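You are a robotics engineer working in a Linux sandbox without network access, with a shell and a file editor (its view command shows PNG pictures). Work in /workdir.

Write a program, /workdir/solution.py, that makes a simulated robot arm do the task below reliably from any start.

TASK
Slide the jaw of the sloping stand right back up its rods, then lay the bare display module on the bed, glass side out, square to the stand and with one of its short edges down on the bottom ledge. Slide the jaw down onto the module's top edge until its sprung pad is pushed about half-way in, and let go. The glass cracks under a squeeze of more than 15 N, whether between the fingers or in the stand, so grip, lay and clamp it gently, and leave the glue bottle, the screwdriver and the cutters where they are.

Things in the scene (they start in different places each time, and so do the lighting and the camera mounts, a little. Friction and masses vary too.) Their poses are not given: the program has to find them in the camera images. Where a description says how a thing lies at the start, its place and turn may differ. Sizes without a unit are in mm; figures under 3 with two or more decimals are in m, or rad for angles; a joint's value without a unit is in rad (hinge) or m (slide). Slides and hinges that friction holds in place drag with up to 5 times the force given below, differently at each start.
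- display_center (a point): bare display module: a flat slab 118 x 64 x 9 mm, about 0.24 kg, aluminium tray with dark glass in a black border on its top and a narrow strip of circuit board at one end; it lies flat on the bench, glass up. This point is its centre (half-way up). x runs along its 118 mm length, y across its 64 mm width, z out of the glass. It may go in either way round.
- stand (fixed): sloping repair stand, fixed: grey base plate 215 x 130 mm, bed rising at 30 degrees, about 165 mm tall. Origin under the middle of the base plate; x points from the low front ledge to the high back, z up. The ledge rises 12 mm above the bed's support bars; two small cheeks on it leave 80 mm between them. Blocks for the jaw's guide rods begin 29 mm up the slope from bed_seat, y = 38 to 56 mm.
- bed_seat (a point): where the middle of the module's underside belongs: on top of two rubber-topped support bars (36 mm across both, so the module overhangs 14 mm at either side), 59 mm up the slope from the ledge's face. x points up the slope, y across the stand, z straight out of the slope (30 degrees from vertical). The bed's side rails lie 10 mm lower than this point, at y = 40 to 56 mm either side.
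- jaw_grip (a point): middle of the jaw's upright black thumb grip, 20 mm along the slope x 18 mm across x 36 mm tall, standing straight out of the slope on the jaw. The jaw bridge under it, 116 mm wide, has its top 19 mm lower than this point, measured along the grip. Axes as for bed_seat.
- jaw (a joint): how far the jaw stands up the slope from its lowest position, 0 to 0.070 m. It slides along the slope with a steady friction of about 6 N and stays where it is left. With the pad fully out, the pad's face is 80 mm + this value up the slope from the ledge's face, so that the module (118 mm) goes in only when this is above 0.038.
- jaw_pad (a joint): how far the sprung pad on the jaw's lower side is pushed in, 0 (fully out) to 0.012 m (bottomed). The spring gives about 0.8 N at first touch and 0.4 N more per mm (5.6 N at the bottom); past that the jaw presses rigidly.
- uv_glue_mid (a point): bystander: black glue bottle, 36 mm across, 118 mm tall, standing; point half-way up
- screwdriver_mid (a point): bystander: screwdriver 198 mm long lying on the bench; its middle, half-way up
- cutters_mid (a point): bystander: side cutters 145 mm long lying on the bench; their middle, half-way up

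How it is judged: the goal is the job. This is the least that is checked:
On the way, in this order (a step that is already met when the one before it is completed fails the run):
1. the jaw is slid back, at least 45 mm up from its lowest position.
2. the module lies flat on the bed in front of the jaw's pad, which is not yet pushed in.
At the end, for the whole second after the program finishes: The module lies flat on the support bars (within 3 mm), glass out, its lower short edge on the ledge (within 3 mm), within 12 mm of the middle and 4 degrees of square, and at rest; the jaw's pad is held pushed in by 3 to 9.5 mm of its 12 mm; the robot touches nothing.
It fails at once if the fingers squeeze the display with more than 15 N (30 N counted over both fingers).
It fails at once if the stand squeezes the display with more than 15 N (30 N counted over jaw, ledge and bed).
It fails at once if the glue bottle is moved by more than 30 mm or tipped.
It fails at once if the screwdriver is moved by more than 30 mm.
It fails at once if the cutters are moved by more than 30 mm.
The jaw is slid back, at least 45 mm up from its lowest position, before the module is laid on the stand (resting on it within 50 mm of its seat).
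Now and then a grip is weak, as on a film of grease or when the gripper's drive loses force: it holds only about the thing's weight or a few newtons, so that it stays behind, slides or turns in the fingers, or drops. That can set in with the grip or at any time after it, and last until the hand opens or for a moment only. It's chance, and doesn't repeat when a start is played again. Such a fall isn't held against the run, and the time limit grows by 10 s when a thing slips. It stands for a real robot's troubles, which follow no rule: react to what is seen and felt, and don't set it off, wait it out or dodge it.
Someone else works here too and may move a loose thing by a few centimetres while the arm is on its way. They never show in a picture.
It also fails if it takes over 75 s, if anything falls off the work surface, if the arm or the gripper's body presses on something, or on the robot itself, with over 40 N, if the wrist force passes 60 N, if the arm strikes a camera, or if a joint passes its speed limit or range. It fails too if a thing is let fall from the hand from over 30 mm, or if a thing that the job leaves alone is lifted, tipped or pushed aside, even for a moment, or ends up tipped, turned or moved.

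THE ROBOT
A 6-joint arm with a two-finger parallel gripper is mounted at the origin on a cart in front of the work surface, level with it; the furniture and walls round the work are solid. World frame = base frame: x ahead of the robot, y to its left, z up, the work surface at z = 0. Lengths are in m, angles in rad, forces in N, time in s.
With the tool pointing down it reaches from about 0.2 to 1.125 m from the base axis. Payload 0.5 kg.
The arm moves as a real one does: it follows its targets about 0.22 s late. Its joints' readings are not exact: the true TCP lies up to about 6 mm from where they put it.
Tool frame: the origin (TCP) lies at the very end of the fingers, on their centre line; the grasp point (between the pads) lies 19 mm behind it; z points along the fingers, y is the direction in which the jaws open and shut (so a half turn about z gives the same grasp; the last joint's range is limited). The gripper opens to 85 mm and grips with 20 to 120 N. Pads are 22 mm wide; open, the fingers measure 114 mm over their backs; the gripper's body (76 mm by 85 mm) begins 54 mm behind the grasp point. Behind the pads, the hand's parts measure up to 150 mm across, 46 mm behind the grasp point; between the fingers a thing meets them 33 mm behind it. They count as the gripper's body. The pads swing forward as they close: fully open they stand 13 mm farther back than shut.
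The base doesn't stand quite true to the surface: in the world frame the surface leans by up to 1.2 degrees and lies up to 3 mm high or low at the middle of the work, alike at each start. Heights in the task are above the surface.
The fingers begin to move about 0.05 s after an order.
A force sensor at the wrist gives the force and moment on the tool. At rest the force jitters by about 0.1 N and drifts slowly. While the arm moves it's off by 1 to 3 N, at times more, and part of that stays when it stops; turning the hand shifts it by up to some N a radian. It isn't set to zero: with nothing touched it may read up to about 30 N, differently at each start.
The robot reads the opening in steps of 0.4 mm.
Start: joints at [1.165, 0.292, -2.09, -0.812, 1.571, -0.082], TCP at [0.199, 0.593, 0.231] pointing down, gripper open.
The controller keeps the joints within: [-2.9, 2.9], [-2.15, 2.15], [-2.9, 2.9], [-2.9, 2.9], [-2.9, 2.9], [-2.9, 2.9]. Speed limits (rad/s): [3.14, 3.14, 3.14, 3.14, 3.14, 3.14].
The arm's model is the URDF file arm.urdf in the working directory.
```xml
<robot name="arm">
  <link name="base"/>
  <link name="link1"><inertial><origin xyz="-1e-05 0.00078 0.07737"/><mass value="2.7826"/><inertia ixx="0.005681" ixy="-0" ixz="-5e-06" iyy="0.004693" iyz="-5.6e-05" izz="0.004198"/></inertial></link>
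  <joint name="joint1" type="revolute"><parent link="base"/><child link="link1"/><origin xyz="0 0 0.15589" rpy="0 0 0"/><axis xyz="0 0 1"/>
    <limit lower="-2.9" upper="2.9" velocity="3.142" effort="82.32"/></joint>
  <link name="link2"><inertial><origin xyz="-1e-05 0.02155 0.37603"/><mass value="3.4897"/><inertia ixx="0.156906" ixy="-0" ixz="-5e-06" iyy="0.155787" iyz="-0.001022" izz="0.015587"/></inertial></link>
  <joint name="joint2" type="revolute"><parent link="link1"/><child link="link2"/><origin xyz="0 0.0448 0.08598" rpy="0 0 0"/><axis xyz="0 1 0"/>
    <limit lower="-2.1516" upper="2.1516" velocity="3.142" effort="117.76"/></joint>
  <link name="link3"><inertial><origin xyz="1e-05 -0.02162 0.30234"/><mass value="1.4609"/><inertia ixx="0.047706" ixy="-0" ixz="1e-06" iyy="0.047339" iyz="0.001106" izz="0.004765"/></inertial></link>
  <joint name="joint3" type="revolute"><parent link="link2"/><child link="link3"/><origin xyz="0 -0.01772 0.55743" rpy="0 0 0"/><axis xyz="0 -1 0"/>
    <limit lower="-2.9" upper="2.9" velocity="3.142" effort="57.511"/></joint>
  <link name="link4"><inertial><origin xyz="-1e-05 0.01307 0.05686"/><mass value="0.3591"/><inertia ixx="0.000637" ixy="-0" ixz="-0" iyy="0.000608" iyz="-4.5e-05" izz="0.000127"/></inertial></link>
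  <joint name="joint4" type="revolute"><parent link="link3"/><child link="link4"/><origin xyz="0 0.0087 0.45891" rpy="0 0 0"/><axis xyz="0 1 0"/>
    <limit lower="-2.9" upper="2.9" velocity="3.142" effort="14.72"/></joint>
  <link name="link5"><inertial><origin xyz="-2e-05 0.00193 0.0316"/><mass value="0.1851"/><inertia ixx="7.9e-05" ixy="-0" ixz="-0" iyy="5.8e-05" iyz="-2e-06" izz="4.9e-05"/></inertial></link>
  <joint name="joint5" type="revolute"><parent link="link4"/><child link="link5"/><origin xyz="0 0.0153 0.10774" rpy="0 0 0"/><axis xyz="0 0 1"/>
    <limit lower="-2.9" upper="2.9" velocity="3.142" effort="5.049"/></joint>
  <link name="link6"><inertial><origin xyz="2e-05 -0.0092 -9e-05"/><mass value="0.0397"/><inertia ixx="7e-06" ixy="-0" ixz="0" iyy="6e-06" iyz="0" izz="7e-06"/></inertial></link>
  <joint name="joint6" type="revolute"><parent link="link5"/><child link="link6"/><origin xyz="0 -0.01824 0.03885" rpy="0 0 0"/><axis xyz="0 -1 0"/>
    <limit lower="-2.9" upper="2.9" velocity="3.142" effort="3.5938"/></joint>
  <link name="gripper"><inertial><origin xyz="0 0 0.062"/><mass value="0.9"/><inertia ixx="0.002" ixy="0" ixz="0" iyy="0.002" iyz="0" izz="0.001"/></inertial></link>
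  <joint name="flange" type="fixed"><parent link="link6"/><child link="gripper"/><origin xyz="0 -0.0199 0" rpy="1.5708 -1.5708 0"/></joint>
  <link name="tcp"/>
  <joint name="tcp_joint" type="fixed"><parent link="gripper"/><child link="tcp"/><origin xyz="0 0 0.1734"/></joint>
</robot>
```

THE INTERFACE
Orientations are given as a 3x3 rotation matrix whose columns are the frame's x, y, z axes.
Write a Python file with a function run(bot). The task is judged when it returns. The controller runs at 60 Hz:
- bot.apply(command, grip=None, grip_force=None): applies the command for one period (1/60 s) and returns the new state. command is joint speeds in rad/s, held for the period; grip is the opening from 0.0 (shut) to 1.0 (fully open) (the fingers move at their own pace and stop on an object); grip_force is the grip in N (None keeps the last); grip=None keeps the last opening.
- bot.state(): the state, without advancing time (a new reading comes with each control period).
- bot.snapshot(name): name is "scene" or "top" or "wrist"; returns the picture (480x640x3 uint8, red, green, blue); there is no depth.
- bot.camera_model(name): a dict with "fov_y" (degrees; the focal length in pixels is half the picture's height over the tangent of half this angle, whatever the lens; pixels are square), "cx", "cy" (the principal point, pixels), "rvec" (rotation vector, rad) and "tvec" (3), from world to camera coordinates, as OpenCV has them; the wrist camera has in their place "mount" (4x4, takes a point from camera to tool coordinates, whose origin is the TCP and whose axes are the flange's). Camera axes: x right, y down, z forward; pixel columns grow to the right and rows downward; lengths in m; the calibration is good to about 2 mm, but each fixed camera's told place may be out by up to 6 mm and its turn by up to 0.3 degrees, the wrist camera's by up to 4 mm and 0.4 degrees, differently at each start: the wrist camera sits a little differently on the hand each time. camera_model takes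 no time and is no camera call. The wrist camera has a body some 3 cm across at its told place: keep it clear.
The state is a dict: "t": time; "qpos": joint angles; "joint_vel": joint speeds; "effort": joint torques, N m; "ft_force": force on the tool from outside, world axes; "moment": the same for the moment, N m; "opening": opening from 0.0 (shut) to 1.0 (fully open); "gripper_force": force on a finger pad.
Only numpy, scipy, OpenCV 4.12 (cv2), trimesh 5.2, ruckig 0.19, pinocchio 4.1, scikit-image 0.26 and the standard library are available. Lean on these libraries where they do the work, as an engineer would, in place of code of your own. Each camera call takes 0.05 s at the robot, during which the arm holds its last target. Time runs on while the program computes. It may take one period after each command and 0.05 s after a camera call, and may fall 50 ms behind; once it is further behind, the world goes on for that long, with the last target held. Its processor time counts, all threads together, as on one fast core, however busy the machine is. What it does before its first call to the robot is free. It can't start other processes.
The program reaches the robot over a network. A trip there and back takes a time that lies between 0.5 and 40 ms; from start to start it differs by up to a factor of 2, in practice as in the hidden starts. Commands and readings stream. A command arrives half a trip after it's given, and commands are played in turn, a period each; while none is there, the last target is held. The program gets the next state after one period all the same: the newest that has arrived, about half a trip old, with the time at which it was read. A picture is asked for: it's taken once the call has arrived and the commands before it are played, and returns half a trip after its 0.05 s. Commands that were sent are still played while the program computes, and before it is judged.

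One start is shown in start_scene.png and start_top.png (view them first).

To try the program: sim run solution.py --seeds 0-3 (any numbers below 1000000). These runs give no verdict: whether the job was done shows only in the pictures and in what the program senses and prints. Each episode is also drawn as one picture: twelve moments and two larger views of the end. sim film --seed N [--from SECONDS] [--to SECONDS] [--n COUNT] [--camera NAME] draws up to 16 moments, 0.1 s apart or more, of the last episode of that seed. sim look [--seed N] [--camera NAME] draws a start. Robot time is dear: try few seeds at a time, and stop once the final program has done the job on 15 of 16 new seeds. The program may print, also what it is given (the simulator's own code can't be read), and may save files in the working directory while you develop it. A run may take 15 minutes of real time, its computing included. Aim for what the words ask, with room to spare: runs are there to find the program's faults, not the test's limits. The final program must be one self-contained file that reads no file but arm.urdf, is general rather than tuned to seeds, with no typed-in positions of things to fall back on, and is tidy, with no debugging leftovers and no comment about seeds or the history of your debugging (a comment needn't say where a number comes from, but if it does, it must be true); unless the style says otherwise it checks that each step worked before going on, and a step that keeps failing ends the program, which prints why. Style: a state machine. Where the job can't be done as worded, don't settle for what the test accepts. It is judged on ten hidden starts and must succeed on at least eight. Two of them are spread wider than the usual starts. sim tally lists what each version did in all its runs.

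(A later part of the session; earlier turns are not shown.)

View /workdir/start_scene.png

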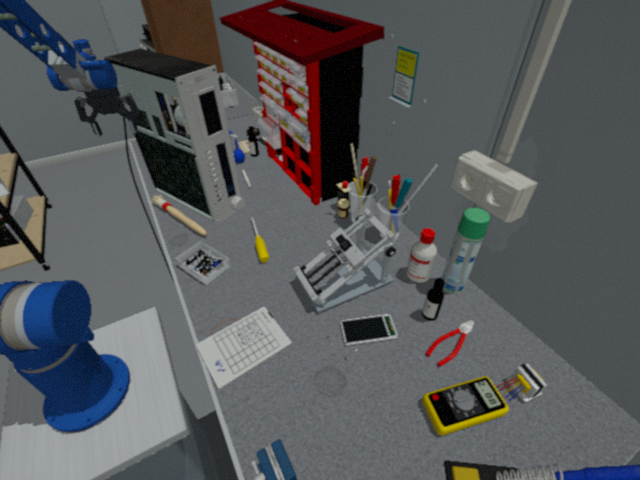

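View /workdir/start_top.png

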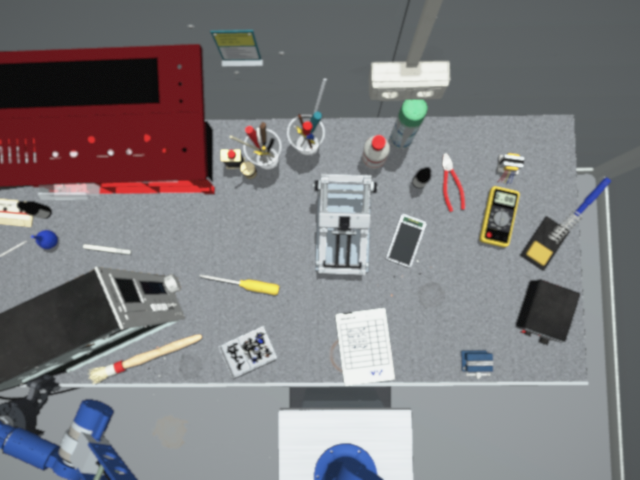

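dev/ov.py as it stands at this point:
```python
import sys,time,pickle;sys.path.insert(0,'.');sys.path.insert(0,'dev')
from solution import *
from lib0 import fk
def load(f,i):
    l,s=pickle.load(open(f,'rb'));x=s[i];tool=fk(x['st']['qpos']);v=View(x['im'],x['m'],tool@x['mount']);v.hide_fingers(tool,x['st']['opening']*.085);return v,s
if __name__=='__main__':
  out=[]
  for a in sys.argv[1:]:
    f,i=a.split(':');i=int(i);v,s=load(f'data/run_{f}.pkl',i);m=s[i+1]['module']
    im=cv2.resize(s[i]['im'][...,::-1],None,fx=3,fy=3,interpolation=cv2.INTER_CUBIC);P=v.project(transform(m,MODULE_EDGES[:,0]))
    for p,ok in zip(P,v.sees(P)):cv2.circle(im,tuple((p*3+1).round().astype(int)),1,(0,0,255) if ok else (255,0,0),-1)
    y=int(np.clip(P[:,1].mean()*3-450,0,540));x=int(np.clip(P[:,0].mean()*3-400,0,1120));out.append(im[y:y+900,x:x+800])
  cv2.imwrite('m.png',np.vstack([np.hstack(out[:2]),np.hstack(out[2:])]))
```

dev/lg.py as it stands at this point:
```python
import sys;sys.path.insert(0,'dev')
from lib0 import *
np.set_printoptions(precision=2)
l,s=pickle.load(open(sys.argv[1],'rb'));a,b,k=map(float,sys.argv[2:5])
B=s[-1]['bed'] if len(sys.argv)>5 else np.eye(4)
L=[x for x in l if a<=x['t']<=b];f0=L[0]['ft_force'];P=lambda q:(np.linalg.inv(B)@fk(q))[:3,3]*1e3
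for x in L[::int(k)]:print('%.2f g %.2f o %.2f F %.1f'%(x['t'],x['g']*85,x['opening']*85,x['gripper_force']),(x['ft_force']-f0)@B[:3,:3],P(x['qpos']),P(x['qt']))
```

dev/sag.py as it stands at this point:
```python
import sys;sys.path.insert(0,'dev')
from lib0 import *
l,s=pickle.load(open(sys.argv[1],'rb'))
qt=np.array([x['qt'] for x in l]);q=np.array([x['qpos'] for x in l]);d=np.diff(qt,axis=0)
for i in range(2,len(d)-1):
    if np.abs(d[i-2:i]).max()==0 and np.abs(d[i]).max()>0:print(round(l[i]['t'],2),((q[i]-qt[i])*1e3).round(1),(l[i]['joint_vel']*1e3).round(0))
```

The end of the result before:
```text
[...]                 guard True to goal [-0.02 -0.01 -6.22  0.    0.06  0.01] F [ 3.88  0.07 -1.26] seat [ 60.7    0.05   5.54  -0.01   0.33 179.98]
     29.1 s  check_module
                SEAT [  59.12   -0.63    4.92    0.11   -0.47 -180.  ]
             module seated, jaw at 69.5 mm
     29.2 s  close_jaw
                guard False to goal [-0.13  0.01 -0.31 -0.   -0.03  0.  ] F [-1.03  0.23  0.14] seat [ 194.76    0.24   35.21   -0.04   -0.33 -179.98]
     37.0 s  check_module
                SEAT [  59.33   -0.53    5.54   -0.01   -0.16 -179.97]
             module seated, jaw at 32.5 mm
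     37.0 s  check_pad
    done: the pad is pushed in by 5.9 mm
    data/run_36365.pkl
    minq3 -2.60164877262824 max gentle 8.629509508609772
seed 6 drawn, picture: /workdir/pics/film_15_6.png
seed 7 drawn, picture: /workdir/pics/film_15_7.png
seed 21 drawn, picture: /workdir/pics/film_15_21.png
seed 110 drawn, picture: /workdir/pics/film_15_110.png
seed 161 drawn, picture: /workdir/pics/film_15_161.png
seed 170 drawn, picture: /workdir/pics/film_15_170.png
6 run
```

```bash
cd /workdir; python dev/ov.py 31048:5 31048:6 31048:7 31048:8; cat > dev/x.py <<'E'
from ov import *
np.set_printoptions(precision=3,suppress=True,linewidth=200)
v,s=load('data/run_31048.pkl',8);print(s[-1]['bed'],[x['st']['qpos'] for x in s[3:]])
cv2.imwrite('a.png',np.vstack([np.hstack([s[i]['im'][...,::-1] for i in r]) for r in ((3,4,5),(6,7,9))]))
E
python dev/x.py;python dev/lg.py data/run_31048.pkl 10.5 12 4 b
```

View /workdir/m.png

View /workdir/a.png

```text
[[ 0.842  0.235 -0.485  0.416]
 [-0.195  0.972  0.133  0.11 ]
 [ 0.503 -0.017  0.864  0.042]
 [ 0.     0.     0.     1.   ]] [array([ 0.23 ,  0.377, -2.701, -1.982,  1.327,  0.402]), array([ 0.229,  0.371, -2.697, -1.967,  1.33 ,  0.404]), array([-0.342,  0.433, -2.12 , -0.982,  1.571, -1.669]), array([-0.427,  0.677, -2.18 , -1.265,  1.766, -1.681]), array([-0.427,  0.738, -2.18 , -1.325,  1.77 , -1.682]), array([-0.428,  0.738, -2.178, -1.326,  1.771, -1.682]), array([-0.428,  0.692, -2.181, -1.282,  1.77 , -1.682])]
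10.51 g 0.00 o 16.73 F 73.1 [0. 0. 0.] [183.21   1.61  25.79] [183.45   1.11  23.13]
10.57 g 0.00 o 16.73 F 73.2 [0.07 0.66 0.36] [183.66   1.61  25.79] [183.65   1.09  23.11]
10.64 g 0.00 o 16.73 F 73.2 [0.05 0.61 0.68] [184.08   1.62  25.79] [183.65   1.09  23.11]
10.71 g 0.00 o 16.73 F 73.2 [0.06 0.4  0.61] [184.38   1.62  25.79] [183.65   1.09  23.11]
10.78 g 0.00 o 16.73 F 73.2 [0.28 0.62 0.76] [184.56   1.62  25.79] [183.93   1.27  24.  ]
10.84 g 0.00 o 16.73 F 72.9 [ 0.11  0.78 -1.46] [184.63   1.62  25.8 ] [184.48   1.62  25.79]
10.91 g 0.00 o 16.73 F 72.4 [ 0.22  1.24 -7.05] [184.62   1.62  25.83] [184.48   1.62  25.79]
10.97 g 0.00 o 16.73 F 72.2 [ 0.4   1.61 -8.5 ] [184.62   1.61  25.84] [184.48   1.62  25.79]
11.04 g 36.00 o 16.73 F 72.2 [ 0.59  1.39 -8.48] [184.62   1.61  25.84] [184.48   1.62  25.79]
11.11 g 36.00 o 25.30 F 0.0 [10.81  1.28  2.58] [189.45   2.5   27.69] [184.48   1.62  25.79]
11.18 g 36.00 o 34.64 F 0.0 [11.3   1.75  2.76] [191.91   3.13  28.51] [184.48   1.62  25.79]
11.24 g 36.00 o 35.80 F 0.0 [10.76  2.03  2.98] [191.94   3.13  28.58] [184.48   1.62  25.79]
11.31 g 36.00 o 36.19 F 0.0 [10.64  1.81  2.92] [191.93   3.12  28.59] [184.49   1.62  26.07]
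11.38 g 36.00 o 36.19 F 0.0 [10.55  1.86  3.16] [191.62   3.07  28.37] [184.52   1.63  27.71]
11.44 g 36.00 o 36.19 F 0.0 [10.5   1.84  2.67] [190.98   2.93  28.06] [184.61   1.67  31.97]
11.51 g 36.00 o 36.19 F 0.0 [9.64 2.02 2.51] [189.03   2.32  28.04] [184.71   1.7   39.11]
11.57 g 36.00 o 36.19 F 0.0 [10.07  2.38  2.68] [187.38   1.39  30.01] [184.73   1.71  47.55]
11.64 g 36.00 o 36.19 F 0.0 [10.    1.76  2.39] [186.58   0.15  34.3 ] [184.68   1.68  54.65]
11.71 g 36.00 o 36.19 F 0.0 [10.36  1.93  1.6 ] [186.26  -0.5   40.46] [184.63   1.65  58.88]
11.78 g 36.00 o 36.19 F 0.0 [10.77  1.89  3.84] [186.18  -0.48  47.09] [184.6    1.64  60.51]
11.84 g 36.00 o 36.19 F 0.0 [11.21  1.75  3.28] [186.13  -0.14  52.71] [184.6    1.64  60.79]
11.91 g 85.00 o 36.19 F 0.0 [10.09  1.78  2.85] [186.     0.3   56.57] [184.6    1.64  60.79]
11.97 g 85.00 o 44.37 F 0.0 [10.36  2.07  3.56] [185.74   0.71  58.76] [184.61   1.64  61.06]
```

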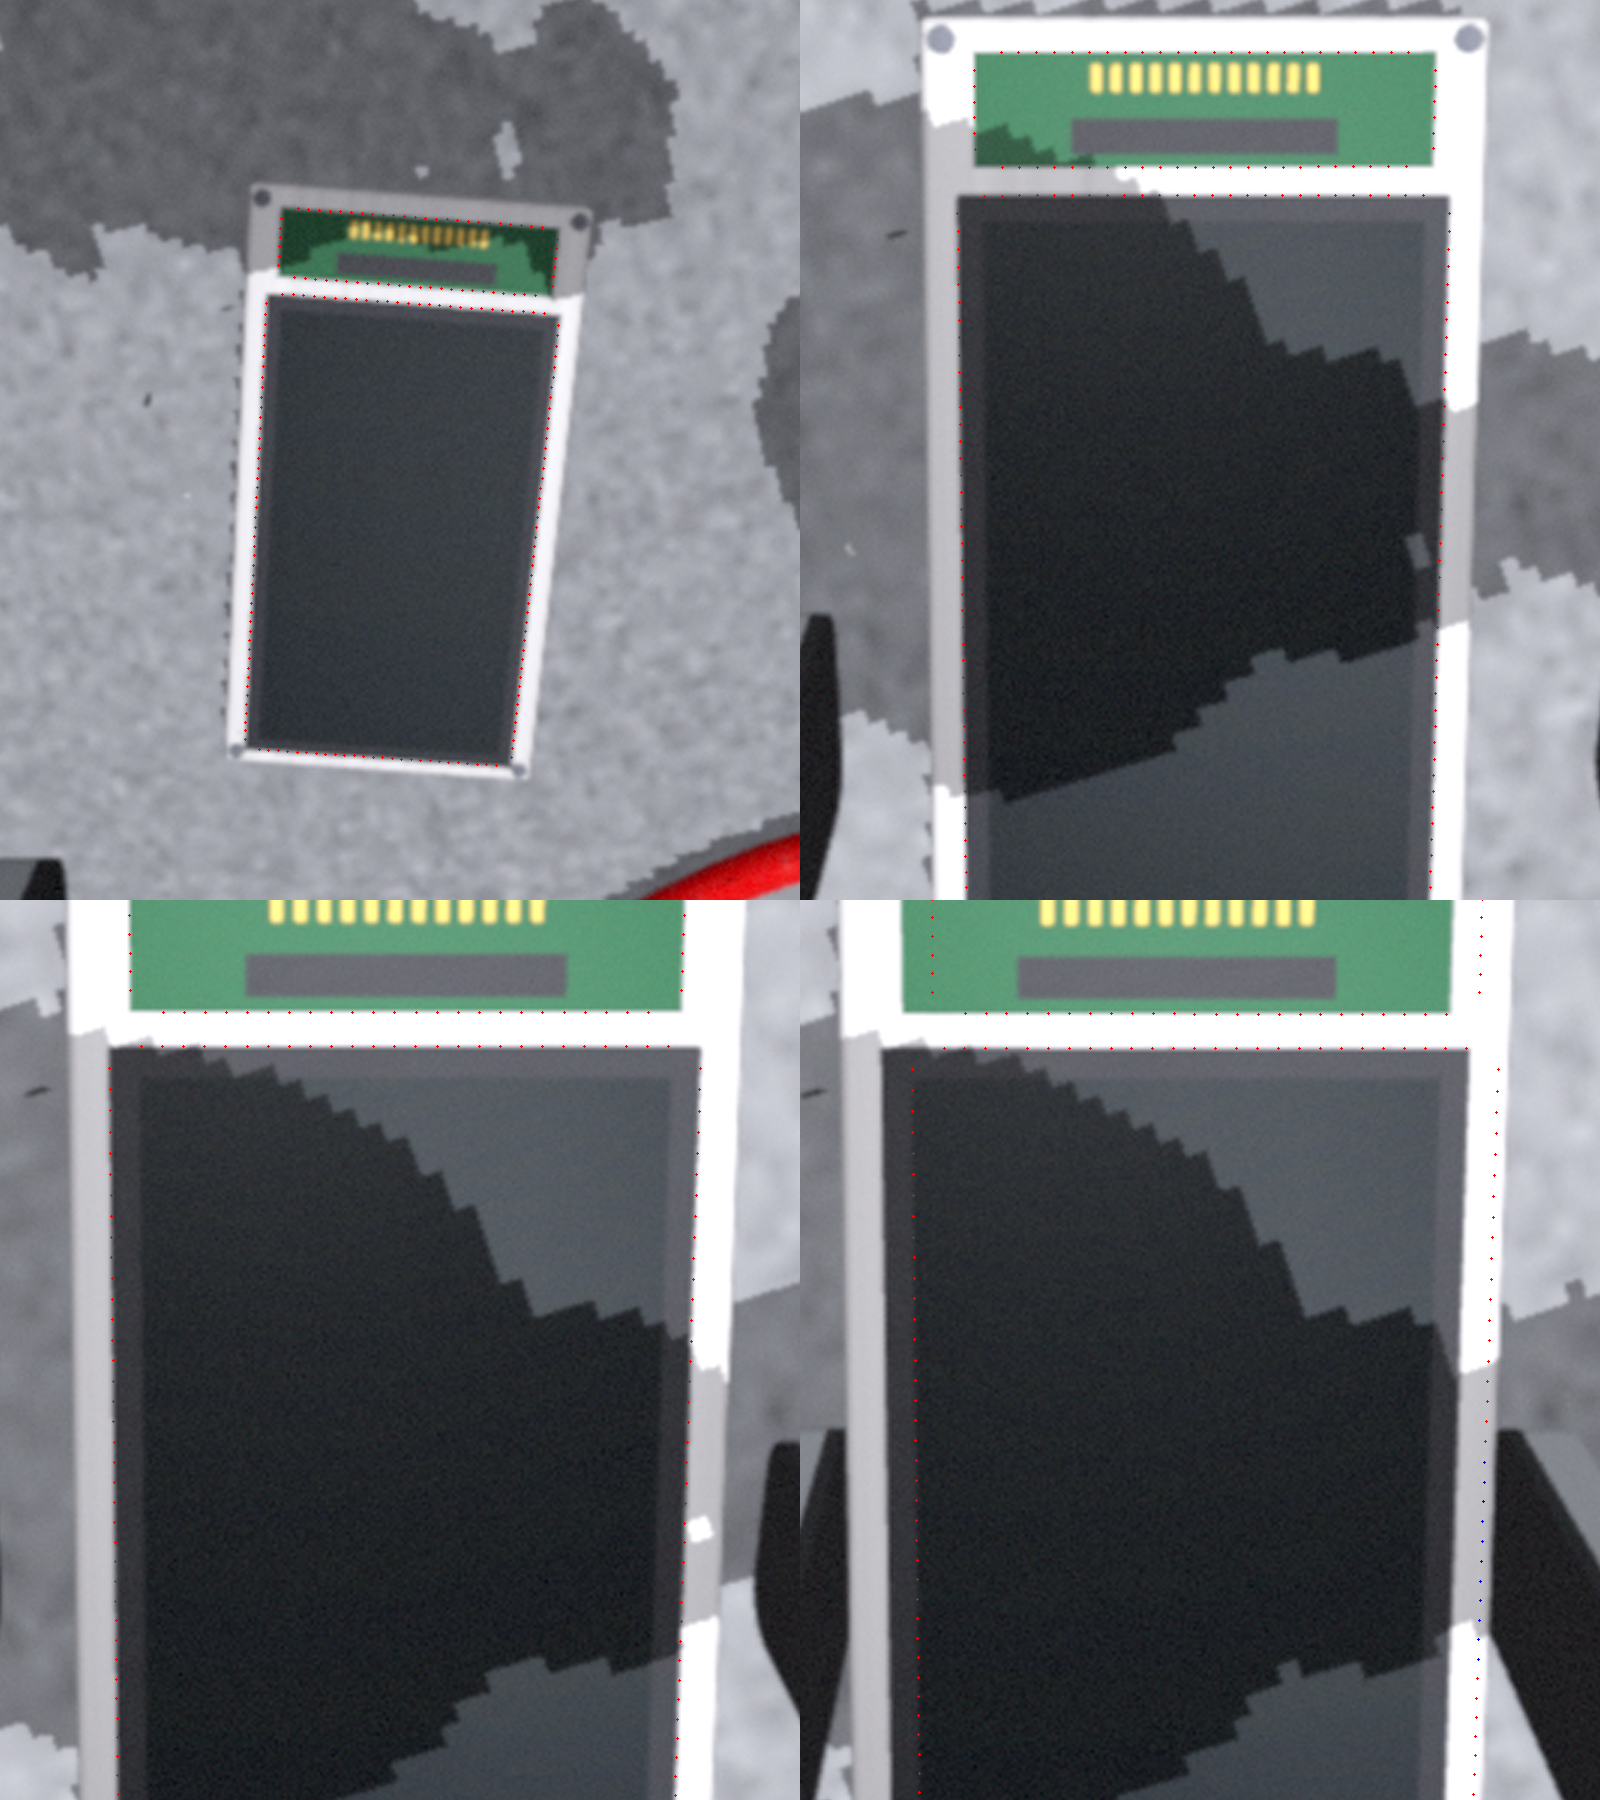

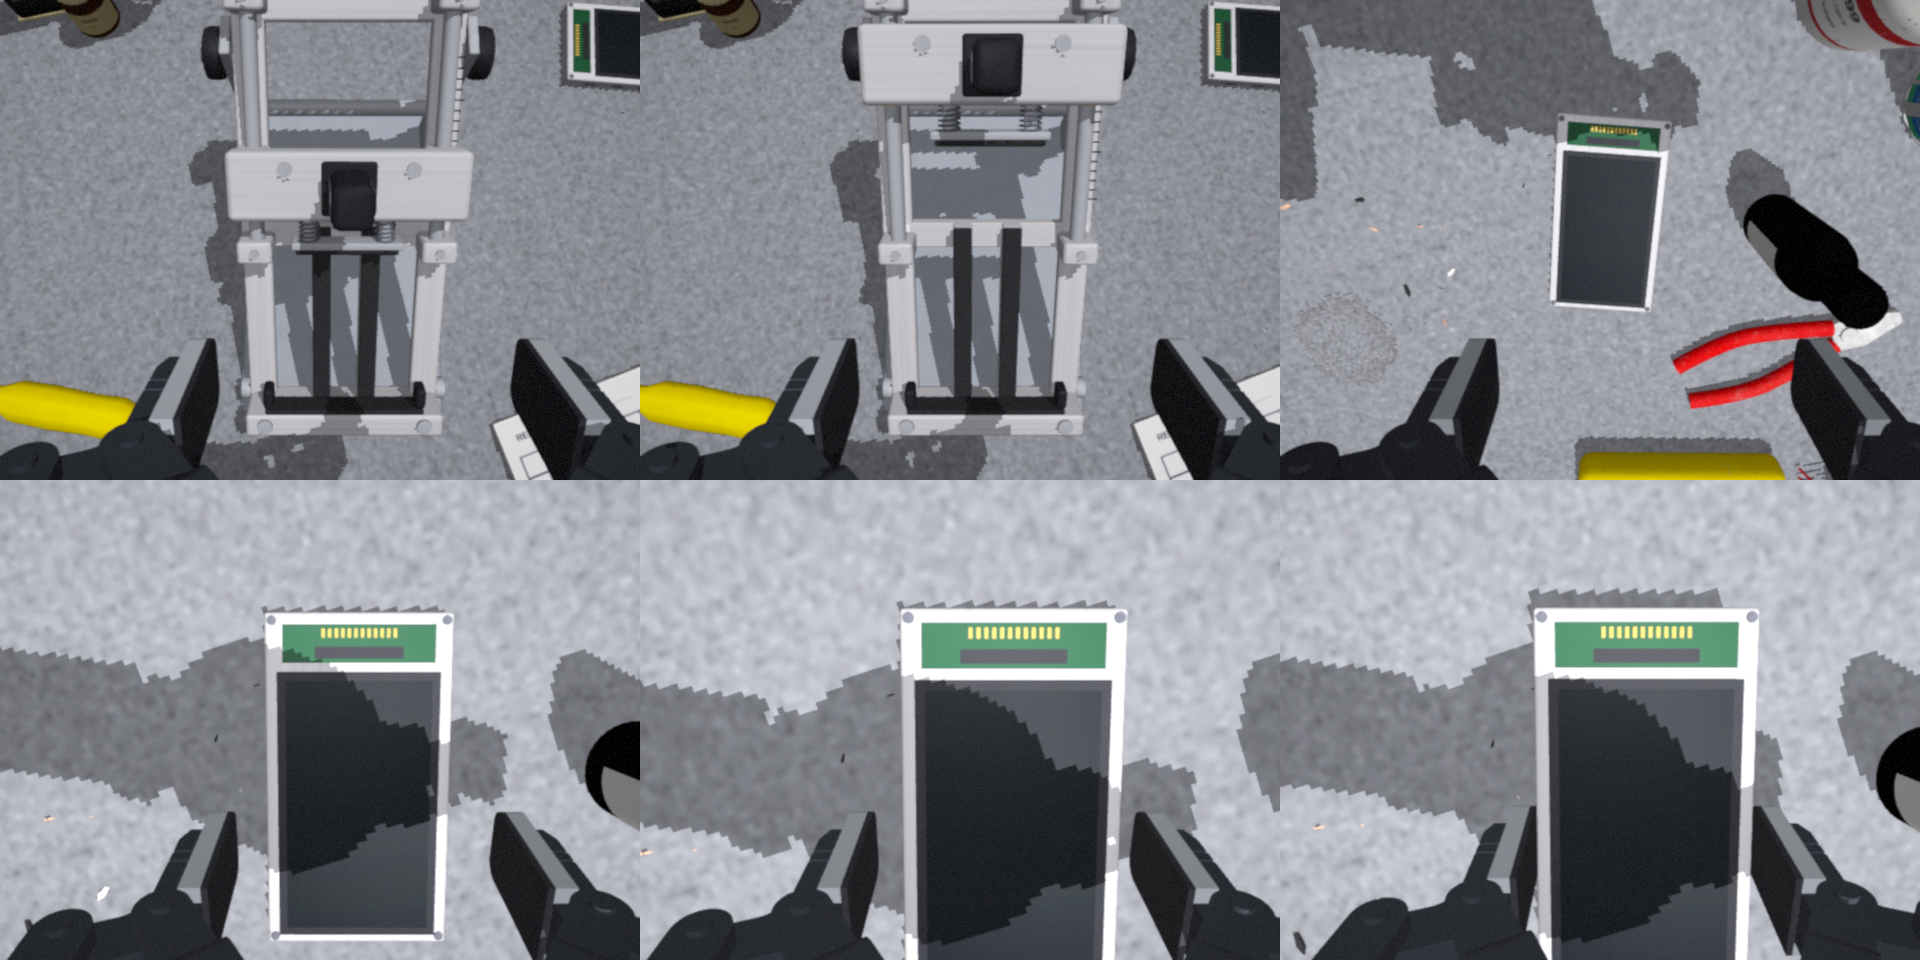

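```bash
cd /workdir; python dev/lg.py data/run_31048.pkl 6.5 10.6 8 b; python dev/sag.py data/run_31048.pkl;  python dev/lg.py data/run_42886.pkl 6.2 12 10 b; python dev/lg.py data/run_42886.pkl 32.4 37 10 b
```

```text
6.51 g 22.00 o 36.19 F 0.0 [0. 0. 0.] [129.39   0.    25.51] [129.48   0.14  25.32]
6.64 g 22.00 o 22.18 F 0.0 [-0.17 -0.06  0.15] [129.5    0.05  25.45] [129.48   0.14  25.32]
6.78 g 0.00 o 16.73 F 71.7 [-4.27  4.43  8.29] [129.58   1.17  25.63] [129.5    0.1   25.33]
6.91 g 0.00 o 16.73 F 71.3 [-2.91  4.17  5.09] [129.55   1.17  25.65] [129.5    0.1   25.33]
7.04 g 0.00 o 16.73 F 71.3 [-2.87  4.16  5.29] [129.55   1.18  25.65] [129.53   0.12  25.36]
7.17 g 0.00 o 16.73 F 71.3 [-3.1   4.32  5.22] [129.55   1.18  25.65] [130.75   0.34  26.05]
7.31 g 0.00 o 16.73 F 71.3 [-2.47  4.09  5.81] [129.55   1.17  25.65] [133.13   0.57  27.27]
7.44 g 0.00 o 16.73 F 72.7 [-3.11  2.52 15.06] [129.53   1.18  25.6 ] [135.39   0.76  28.56]
7.58 g 0.00 o 16.73 F 71.7 [-5.84  2.53  8.16] [129.45   1.16  25.61] [137.52   0.9   29.9 ]
7.71 g 0.00 o 16.73 F 70.5 [-9.21  1.72  0.8 ] [129.37   1.15  25.63] [139.92   1.03  31.17]
7.84 g 0.00 o 16.73 F 69.4 [-9.95  2.05 -5.59] [129.78   1.14  25.65] [142.32   1.11  32.23]
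7.97 g 0.00 o 16.73 F 68.4 [-10.52   2.77 -12.71] [131.68   1.13  25.69] [145.14   1.22  32.42]
8.11 g 0.00 o 16.73 F 68.8 [-10.83   4.08 -29.5 ] [136.25   1.15  25.79] [148.46   1.36  31.94]
8.24 g 0.00 o 16.73 F 68.9 [ -9.61   4.21 -28.86] [140.52   1.18  25.8 ] [149.53   1.58  31.09]
8.38 g 0.00 o 16.73 F 69.6 [-10.02   3.34 -24.37] [142.59   1.2   25.78] [150.59   1.79  30.26]
8.51 g 0.00 o 16.73 F 69.9 [ -9.99   2.   -23.04] [144.18   1.23  25.79] [152.15   1.95  29.57]
8.64 g 0.00 o 16.73 F 69.9 [-10.43   1.81 -22.65] [146.38   1.25  25.79] [153.65   2.06  28.88]
8.78 g 0.00 o 16.73 F 69.9 [-10.57   1.46 -23.12] [148.59   1.27  25.8 ] [155.25   2.16  28.2 ]
8.91 g 0.00 o 16.73 F 70.0 [-10.28   0.45 -23.09] [150.84   1.3   25.81] [156.97   2.22  27.52]
9.04 g 0.00 o 16.73 F 70.0 [-10.47  -0.01 -22.66] [153.2    1.32  25.82] [158.74   2.25  26.85]
9.18 g 0.00 o 16.73 F 70.1 [-10.19   0.27 -22.2 ] [155.82   1.35  25.83] [160.48   2.25  26.18]
9.31 g 0.00 o 16.73 F 70.2 [ -9.97  -1.21 -20.46] [158.35   1.38  25.83] [162.47   2.24  25.53]
9.44 g 0.00 o 16.73 F 70.5 [-10.4   -1.83 -17.42] [160.92   1.4   25.82] [165.17   2.17  24.94]
9.57 g 0.00 o 16.73 F 71.6 [-10.08  -2.75 -12.36] [163.81   1.44  25.81] [168.95   2.06  24.44]
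9.71 g 0.00 o 16.73 F 72.3 [-9.74 -3.31 -8.31] [167.52   1.48  25.79] [174.11   1.9   24.09]
9.84 g 0.00 o 16.73 F 72.6 [-10.2   -3.26  -6.48] [172.13   1.52  25.79] [178.18   1.74  23.85]
9.97 g 0.00 o 16.73 F 72.7 [-10.22  -3.26  -6.29] [176.54   1.56  25.79] [179.89   1.57  23.64]
10.11 g 0.00 o 16.73 F 72.8 [-9.95 -2.12 -4.51] [179.37   1.58  25.8 ] [180.91   1.44  23.46]
10.24 g 0.00 o 16.73 F 72.9 [-10.23  -2.39  -3.31] [181.04   1.59  25.79] [181.84   1.31  23.32]
10.38 g 0.00 o 16.73 F 73.0 [-10.24  -1.53  -2.91] [182.23   1.6   25.79] [182.65   1.2   23.22]
10.51 g 0.00 o 16.73 F 73.1 [-10.43  -1.77  -2.84] [183.21   1.61  25.79] [183.45   1.11  23.13]
3.13 [ 0.4 -1.5  1.5 -0.1  0.2 -0.2] [-4.  7. -2. -3.  0.  1.]
4.69 [-0.6 -1.3  0.3  0.6 -0.1  0. ] [ 9.  3. -1. -7. -2. -0.]
6.66 [-0.1 -0.5 -0.1  0.5 -0.   0.1] [ 0.  2.  1. -1.  1.  0.]
7.03 [ 0.2 -0.3  0.1 -1.3  4.5  0.1] [ 0. -1.  0.  0.  0. -1.]
10.76 [ 1.7 -4.  -2.1 -4.7 -1.   0. ] [-2. -1.  4.  7.  1. -1.]
11.19 [-0.1 -4.4  7.5 -6.1 -0.8 -0.1] [-1. -6. -7.  1. -1. -0.]
13.19 [-0.5 -0.9  0.7  1.  -0.  -0.1] [  0.  11.  -4. -11.  -2.   0.]
15.6 [ 0.5 -0.3 -0.9 -0.3  0.2  0.5] [-5.  1.  4.  4. -1. -2.]
17.07 [ 0.1 -1.9  1.3  2.3 -0.3  0. ] [ -0.   8.  -6. -21.   3.  -0.]
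17.63 [ 0.2 -8.9 -0.3  9.8 -1.1  0.1] [  0.  82.   1. -69.   8.  -1.]
18.88 [ 0.4 -0.  -2.1  0.4  0.   0. ] [-1.  1. -1.  1.  0. -1.]
20.51 [-0.2 -0.1  0.4 -0.6  1.3  0. ] [-0. -0.  0. -2. -1.  1.]
6.20 g 22.00 o 34.64 F 0.0 [0. 0. 0.] [119.56   0.    25.72] [119.71  -0.    25.53]
6.37 g 0.00 o 22.18 F 0.0 [-0.04  0.03  0.41] [119.68  -0.03  25.65] [119.8   -0.03  25.64]
6.53 g 0.00 o 16.73 F 71.4 [-2.77  0.71  4.42] [119.72   0.07  25.81] [119.8   -0.03  25.64]
6.70 g 0.00 o 16.73 F 71.4 [-2.7   0.73  4.26] [119.72   0.07  25.81] [119.8   -0.03  25.64]
6.87 g 0.00 o 16.73 F 71.4 [-2.94  0.51  4.36] [119.72   0.07  25.81] [121.33   0.01  26.48]
7.03 g 0.00 o 16.73 F 72.9 [-2.48  1.15 17.45] [119.71   0.07  25.75] [124.33   0.05  28.02]
7.20 g 0.00 o 16.73 F 73.1 [-4.97  0.05 15.41] [119.64   0.08  25.74] [126.27   0.11  29.54]
7.37 g 0.00 o 16.73 F 72.0 [-8.22 -0.24  7.99] [119.54   0.09  25.76] [128.97   0.11  31.23]
7.53 g 0.00 o 16.73 F 70.5 [-9.6  -0.38 -0.19] [119.9    0.1   25.78] [131.98   0.09  32.78]
7.70 g 0.00 o 16.73 F 69.4 [-10.01   0.16  -7.67] [122.03   0.13  25.83] [135.76   0.07  33.07]
7.87 g 0.00 o 16.73 F 68.6 [ -9.69   0.54 -21.5 ] [126.72   0.18  25.96] [141.75   0.07  32.69]
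8.03 g 0.00 o 16.73 F 68.8 [ -8.86  -0.27 -29.53] [133.82   0.27  26.07] [143.8    0.06  31.75]
8.20 g 0.00 o 16.73 F 69.4 [ -9.69  -0.04 -23.35] [137.     0.3   26.08] [145.13   0.03  30.72]
8.37 g 0.00 o 16.73 F 69.5 [ -9.77   0.11 -23.96] [139.42   0.32  26.11] [147.14   0.02  29.86]
8.53 g 0.00 o 16.73 F 69.6 [ -9.7    0.07 -23.95] [142.1    0.35  26.14] [148.87   0.02  28.98]
8.70 g 0.00 o 16.73 F 69.7 [ -9.78   0.59 -22.59] [144.75   0.37  26.16] [150.77   0.03  28.12]
8.87 g 0.00 o 16.73 F 69.8 [ -9.62   0.59 -22.45] [147.55   0.39  26.2 ] [152.73   0.07  27.26]
9.03 g 0.00 o 16.73 F 69.9 [ -9.77   1.05 -22.23] [150.56   0.41  26.23] [154.86   0.12  26.42]
9.20 g 0.00 o 16.73 F 70.3 [ -9.68   1.8  -19.84] [153.6    0.44  26.25] [157.42   0.19  25.61]
9.37 g 0.00 o 16.73 F 71.2 [-10.38   1.4  -13.81] [156.88   0.46  26.26] [161.45   0.31  24.94]
9.53 g 0.00 o 16.73 F 72.3 [-10.29   1.94  -6.03] [161.38   0.5   26.26] [167.64   0.42  24.47]
9.70 g 0.00 o 16.73 F 72.7 [-9.86  2.1  -3.59] [167.38   0.56  26.31] [174.26   0.54  24.25]
9.87 g 0.00 o 16.73 F 72.8 [-10.17   1.73  -3.06] [173.75   0.63  26.37] [178.34   0.67  24.11]
10.03 g 0.00 o 16.73 F 72.9 [-10.08   2.38  -1.31] [178.32   0.68  26.41] [180.08   0.79  24.  ]
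10.20 g 0.00 o 16.73 F 73.0 [-9.98  1.43 -1.64] [180.77   0.71  26.43] [181.39   0.91  23.92]
10.37 g 0.00 o 16.73 F 73.1 [-9.99  0.53 -1.03] [182.36   0.72  26.44] [182.42   0.99  23.86]
10.53 g 0.00 o 16.73 F 73.1 [-9.93  0.8  -0.79] [183.56   0.74  26.46] [183.42   1.05  23.82]
10.70 g 0.00 o 16.73 F 73.1 [-10.2    0.76  -0.36] [184.49   0.75  26.46] [183.42   1.05  23.82]
10.87 g 0.00 o 16.73 F 72.6 [-9.75  0.96 -5.73] [184.72   0.75  26.49] [184.59   0.75  26.46]
11.03 g 36.00 o 16.73 F 72.1 [-9.21  0.94 -9.69] [184.72   0.75  26.51] [184.59   0.75  26.46]
11.20 g 36.00 o 35.80 F 0.0 [-0.51  0.09  0.15] [191.89   0.03  29.25] [184.59   0.75  26.46]
11.37 g 36.00 o 36.19 F 0.0 [-0.15  0.12  0.24] [191.86   0.03  29.19] [184.62   0.74  28.39]
11.53 g 36.00 o 36.19 F 0.0 [ 0.01  0.23 -0.59] [188.05   0.51  29.51] [184.82   0.72  44.01]
11.70 g 36.00 o 36.19 F 0.0 [ 0.7   0.06 -0.88] [185.45   1.53  41.57] [184.69   0.75  59.56]
11.87 g 85.00 o 36.19 F 0.0 [ 0.2  -0.44  0.03] [185.46   2.37  55.81] [184.66   0.75  61.46]
32.41 g 22.00 o 36.19 F 0.0 [0. 0. 0.] [183.7    0.03  27.49] [183.86  -0.02  27.25]
32.58 g 22.00 o 22.18 F 0.0 [-0.14 -0.18 -0.13] [183.91   0.01  27.43] [183.86  -0.02  27.25]
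32.74 g 0.00 o 16.73 F 71.6 [-3.81  2.43  7.26] [183.99   0.77  27.61] [183.89  -0.01  27.27]
32.91 g 0.00 o 16.73 F 71.4 [-3.79  1.98  6.23] [183.99   0.78  27.61] [183.89  -0.01  27.27]
33.08 g 0.00 o 16.73 F 71.4 [-3.72  1.81  6.17] [183.99   0.78  27.61] [183.11   0.09  27.08]
33.24 g 0.00 o 16.73 F 71.9 [-6.13  2.16  8.91] [184.03   0.77  27.6 ] [180.27   0.24  26.  ]
33.41 g 0.00 o 16.73 F 72.5 [-3.26  1.52 12.56] [184.09   0.77  27.6 ] [177.28   0.4   25.01]
33.58 g 0.00 o 16.73 F 72.8 [ 1.26  1.34 14.3 ] [184.16   0.76  27.61] [174.58   0.53  24.27]
33.74 g 0.00 o 16.73 F 72.9 [ 5.44  1.31 15.05] [184.23   0.76  27.62] [172.16   0.65  23.72]
33.91 g 0.00 o 16.73 F 73.3 [ 6.39 -0.36 18.25] [183.32   0.76  27.61] [169.94   0.74  23.29]
34.08 g 0.00 o 16.73 F 73.4 [ 6.44 -2.37 18.43] [181.38   0.74  27.58] [166.86   0.7   23.86]
34.24 g 0.00 o 16.73 F 72.9 [ 6.82 -4.9  15.23] [178.3    0.72  27.56] [162.85   0.52  24.51]
34.41 g 0.00 o 16.73 F 72.5 [ 6.52 -7.3  12.08] [174.19   0.69  27.54] [157.77   0.16  25.02]
34.58 g 0.00 o 16.73 F 72.1 [ 6.67 -6.08 10.46] [168.88   0.61  27.5 ] [151.79  -0.27  25.42]
34.74 g 0.00 o 16.73 F 71.9 [ 6.92 -5.28  8.1 ] [162.75   0.53  27.45] [145.6   -0.63  25.76]
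34.91 g 0.00 o 16.73 F 71.7 [ 6.92 -3.89  8.09] [156.66   0.47  27.39] [142.61  -0.92  26.05]
35.08 g 0.00 o 16.73 F 71.4 [ 7.82 -3.38  5.39] [152.95   0.43  27.36] [141.24  -1.15  26.31]
35.24 g 0.00 o 16.73 F 71.1 [ 8.75 -2.97  3.36] [151.53   0.41  27.36] [139.37  -1.34  26.48]
35.41 g 0.00 o 16.73 F 71.0 [ 8.71 -2.21  2.82] [149.98   0.4   27.35] [138.27  -1.5   26.59]
35.58 g 0.00 o 16.73 F 70.9 [ 9.14 -2.03  1.85] [148.88   0.39  27.34] [137.27  -1.62  26.68]
35.74 g 0.00 o 16.73 F 70.8 [ 9.89 -1.37  1.17] [147.99   0.38  27.34] [136.97  -1.66  26.7 ]
35.91 g 0.00 o 16.73 F 70.8 [ 9.65 -1.42  0.6 ] [147.65   0.37  27.34] [147.74   0.37  27.34]
36.08 g 0.00 o 16.73 F 70.8 [ 4.72 -0.93  2.72] [147.7    0.37  27.33] [147.74   0.37  27.34]
36.24 g 36.00 o 32.69 F 0.0 [ 0.29 -0.35 -0.69] [147.52   0.41  27.19] [147.74   0.37  27.34]
36.41 g 36.00 o 36.19 F 0.0 [-0.22 -0.14 -0.39] [147.49   0.4   27.21] [147.74   0.37  27.84]
36.58 g 36.00 o 36.19 F 0.0 [ 0.04 -0.23 -0.42] [147.52   0.41  27.22] [147.85   0.34  38.66]
36.74 g 36.00 o 36.19 F 0.0 [ 0.08 -0.94 -1.15] [147.05   0.92  34.33] [147.65   0.35  57.54]
36.91 g 36.00 o 36.19 F 0.0 [-0.61 -0.36 -0.03] [147.6    1.97  51.79] [147.53   0.36  62.32]
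```

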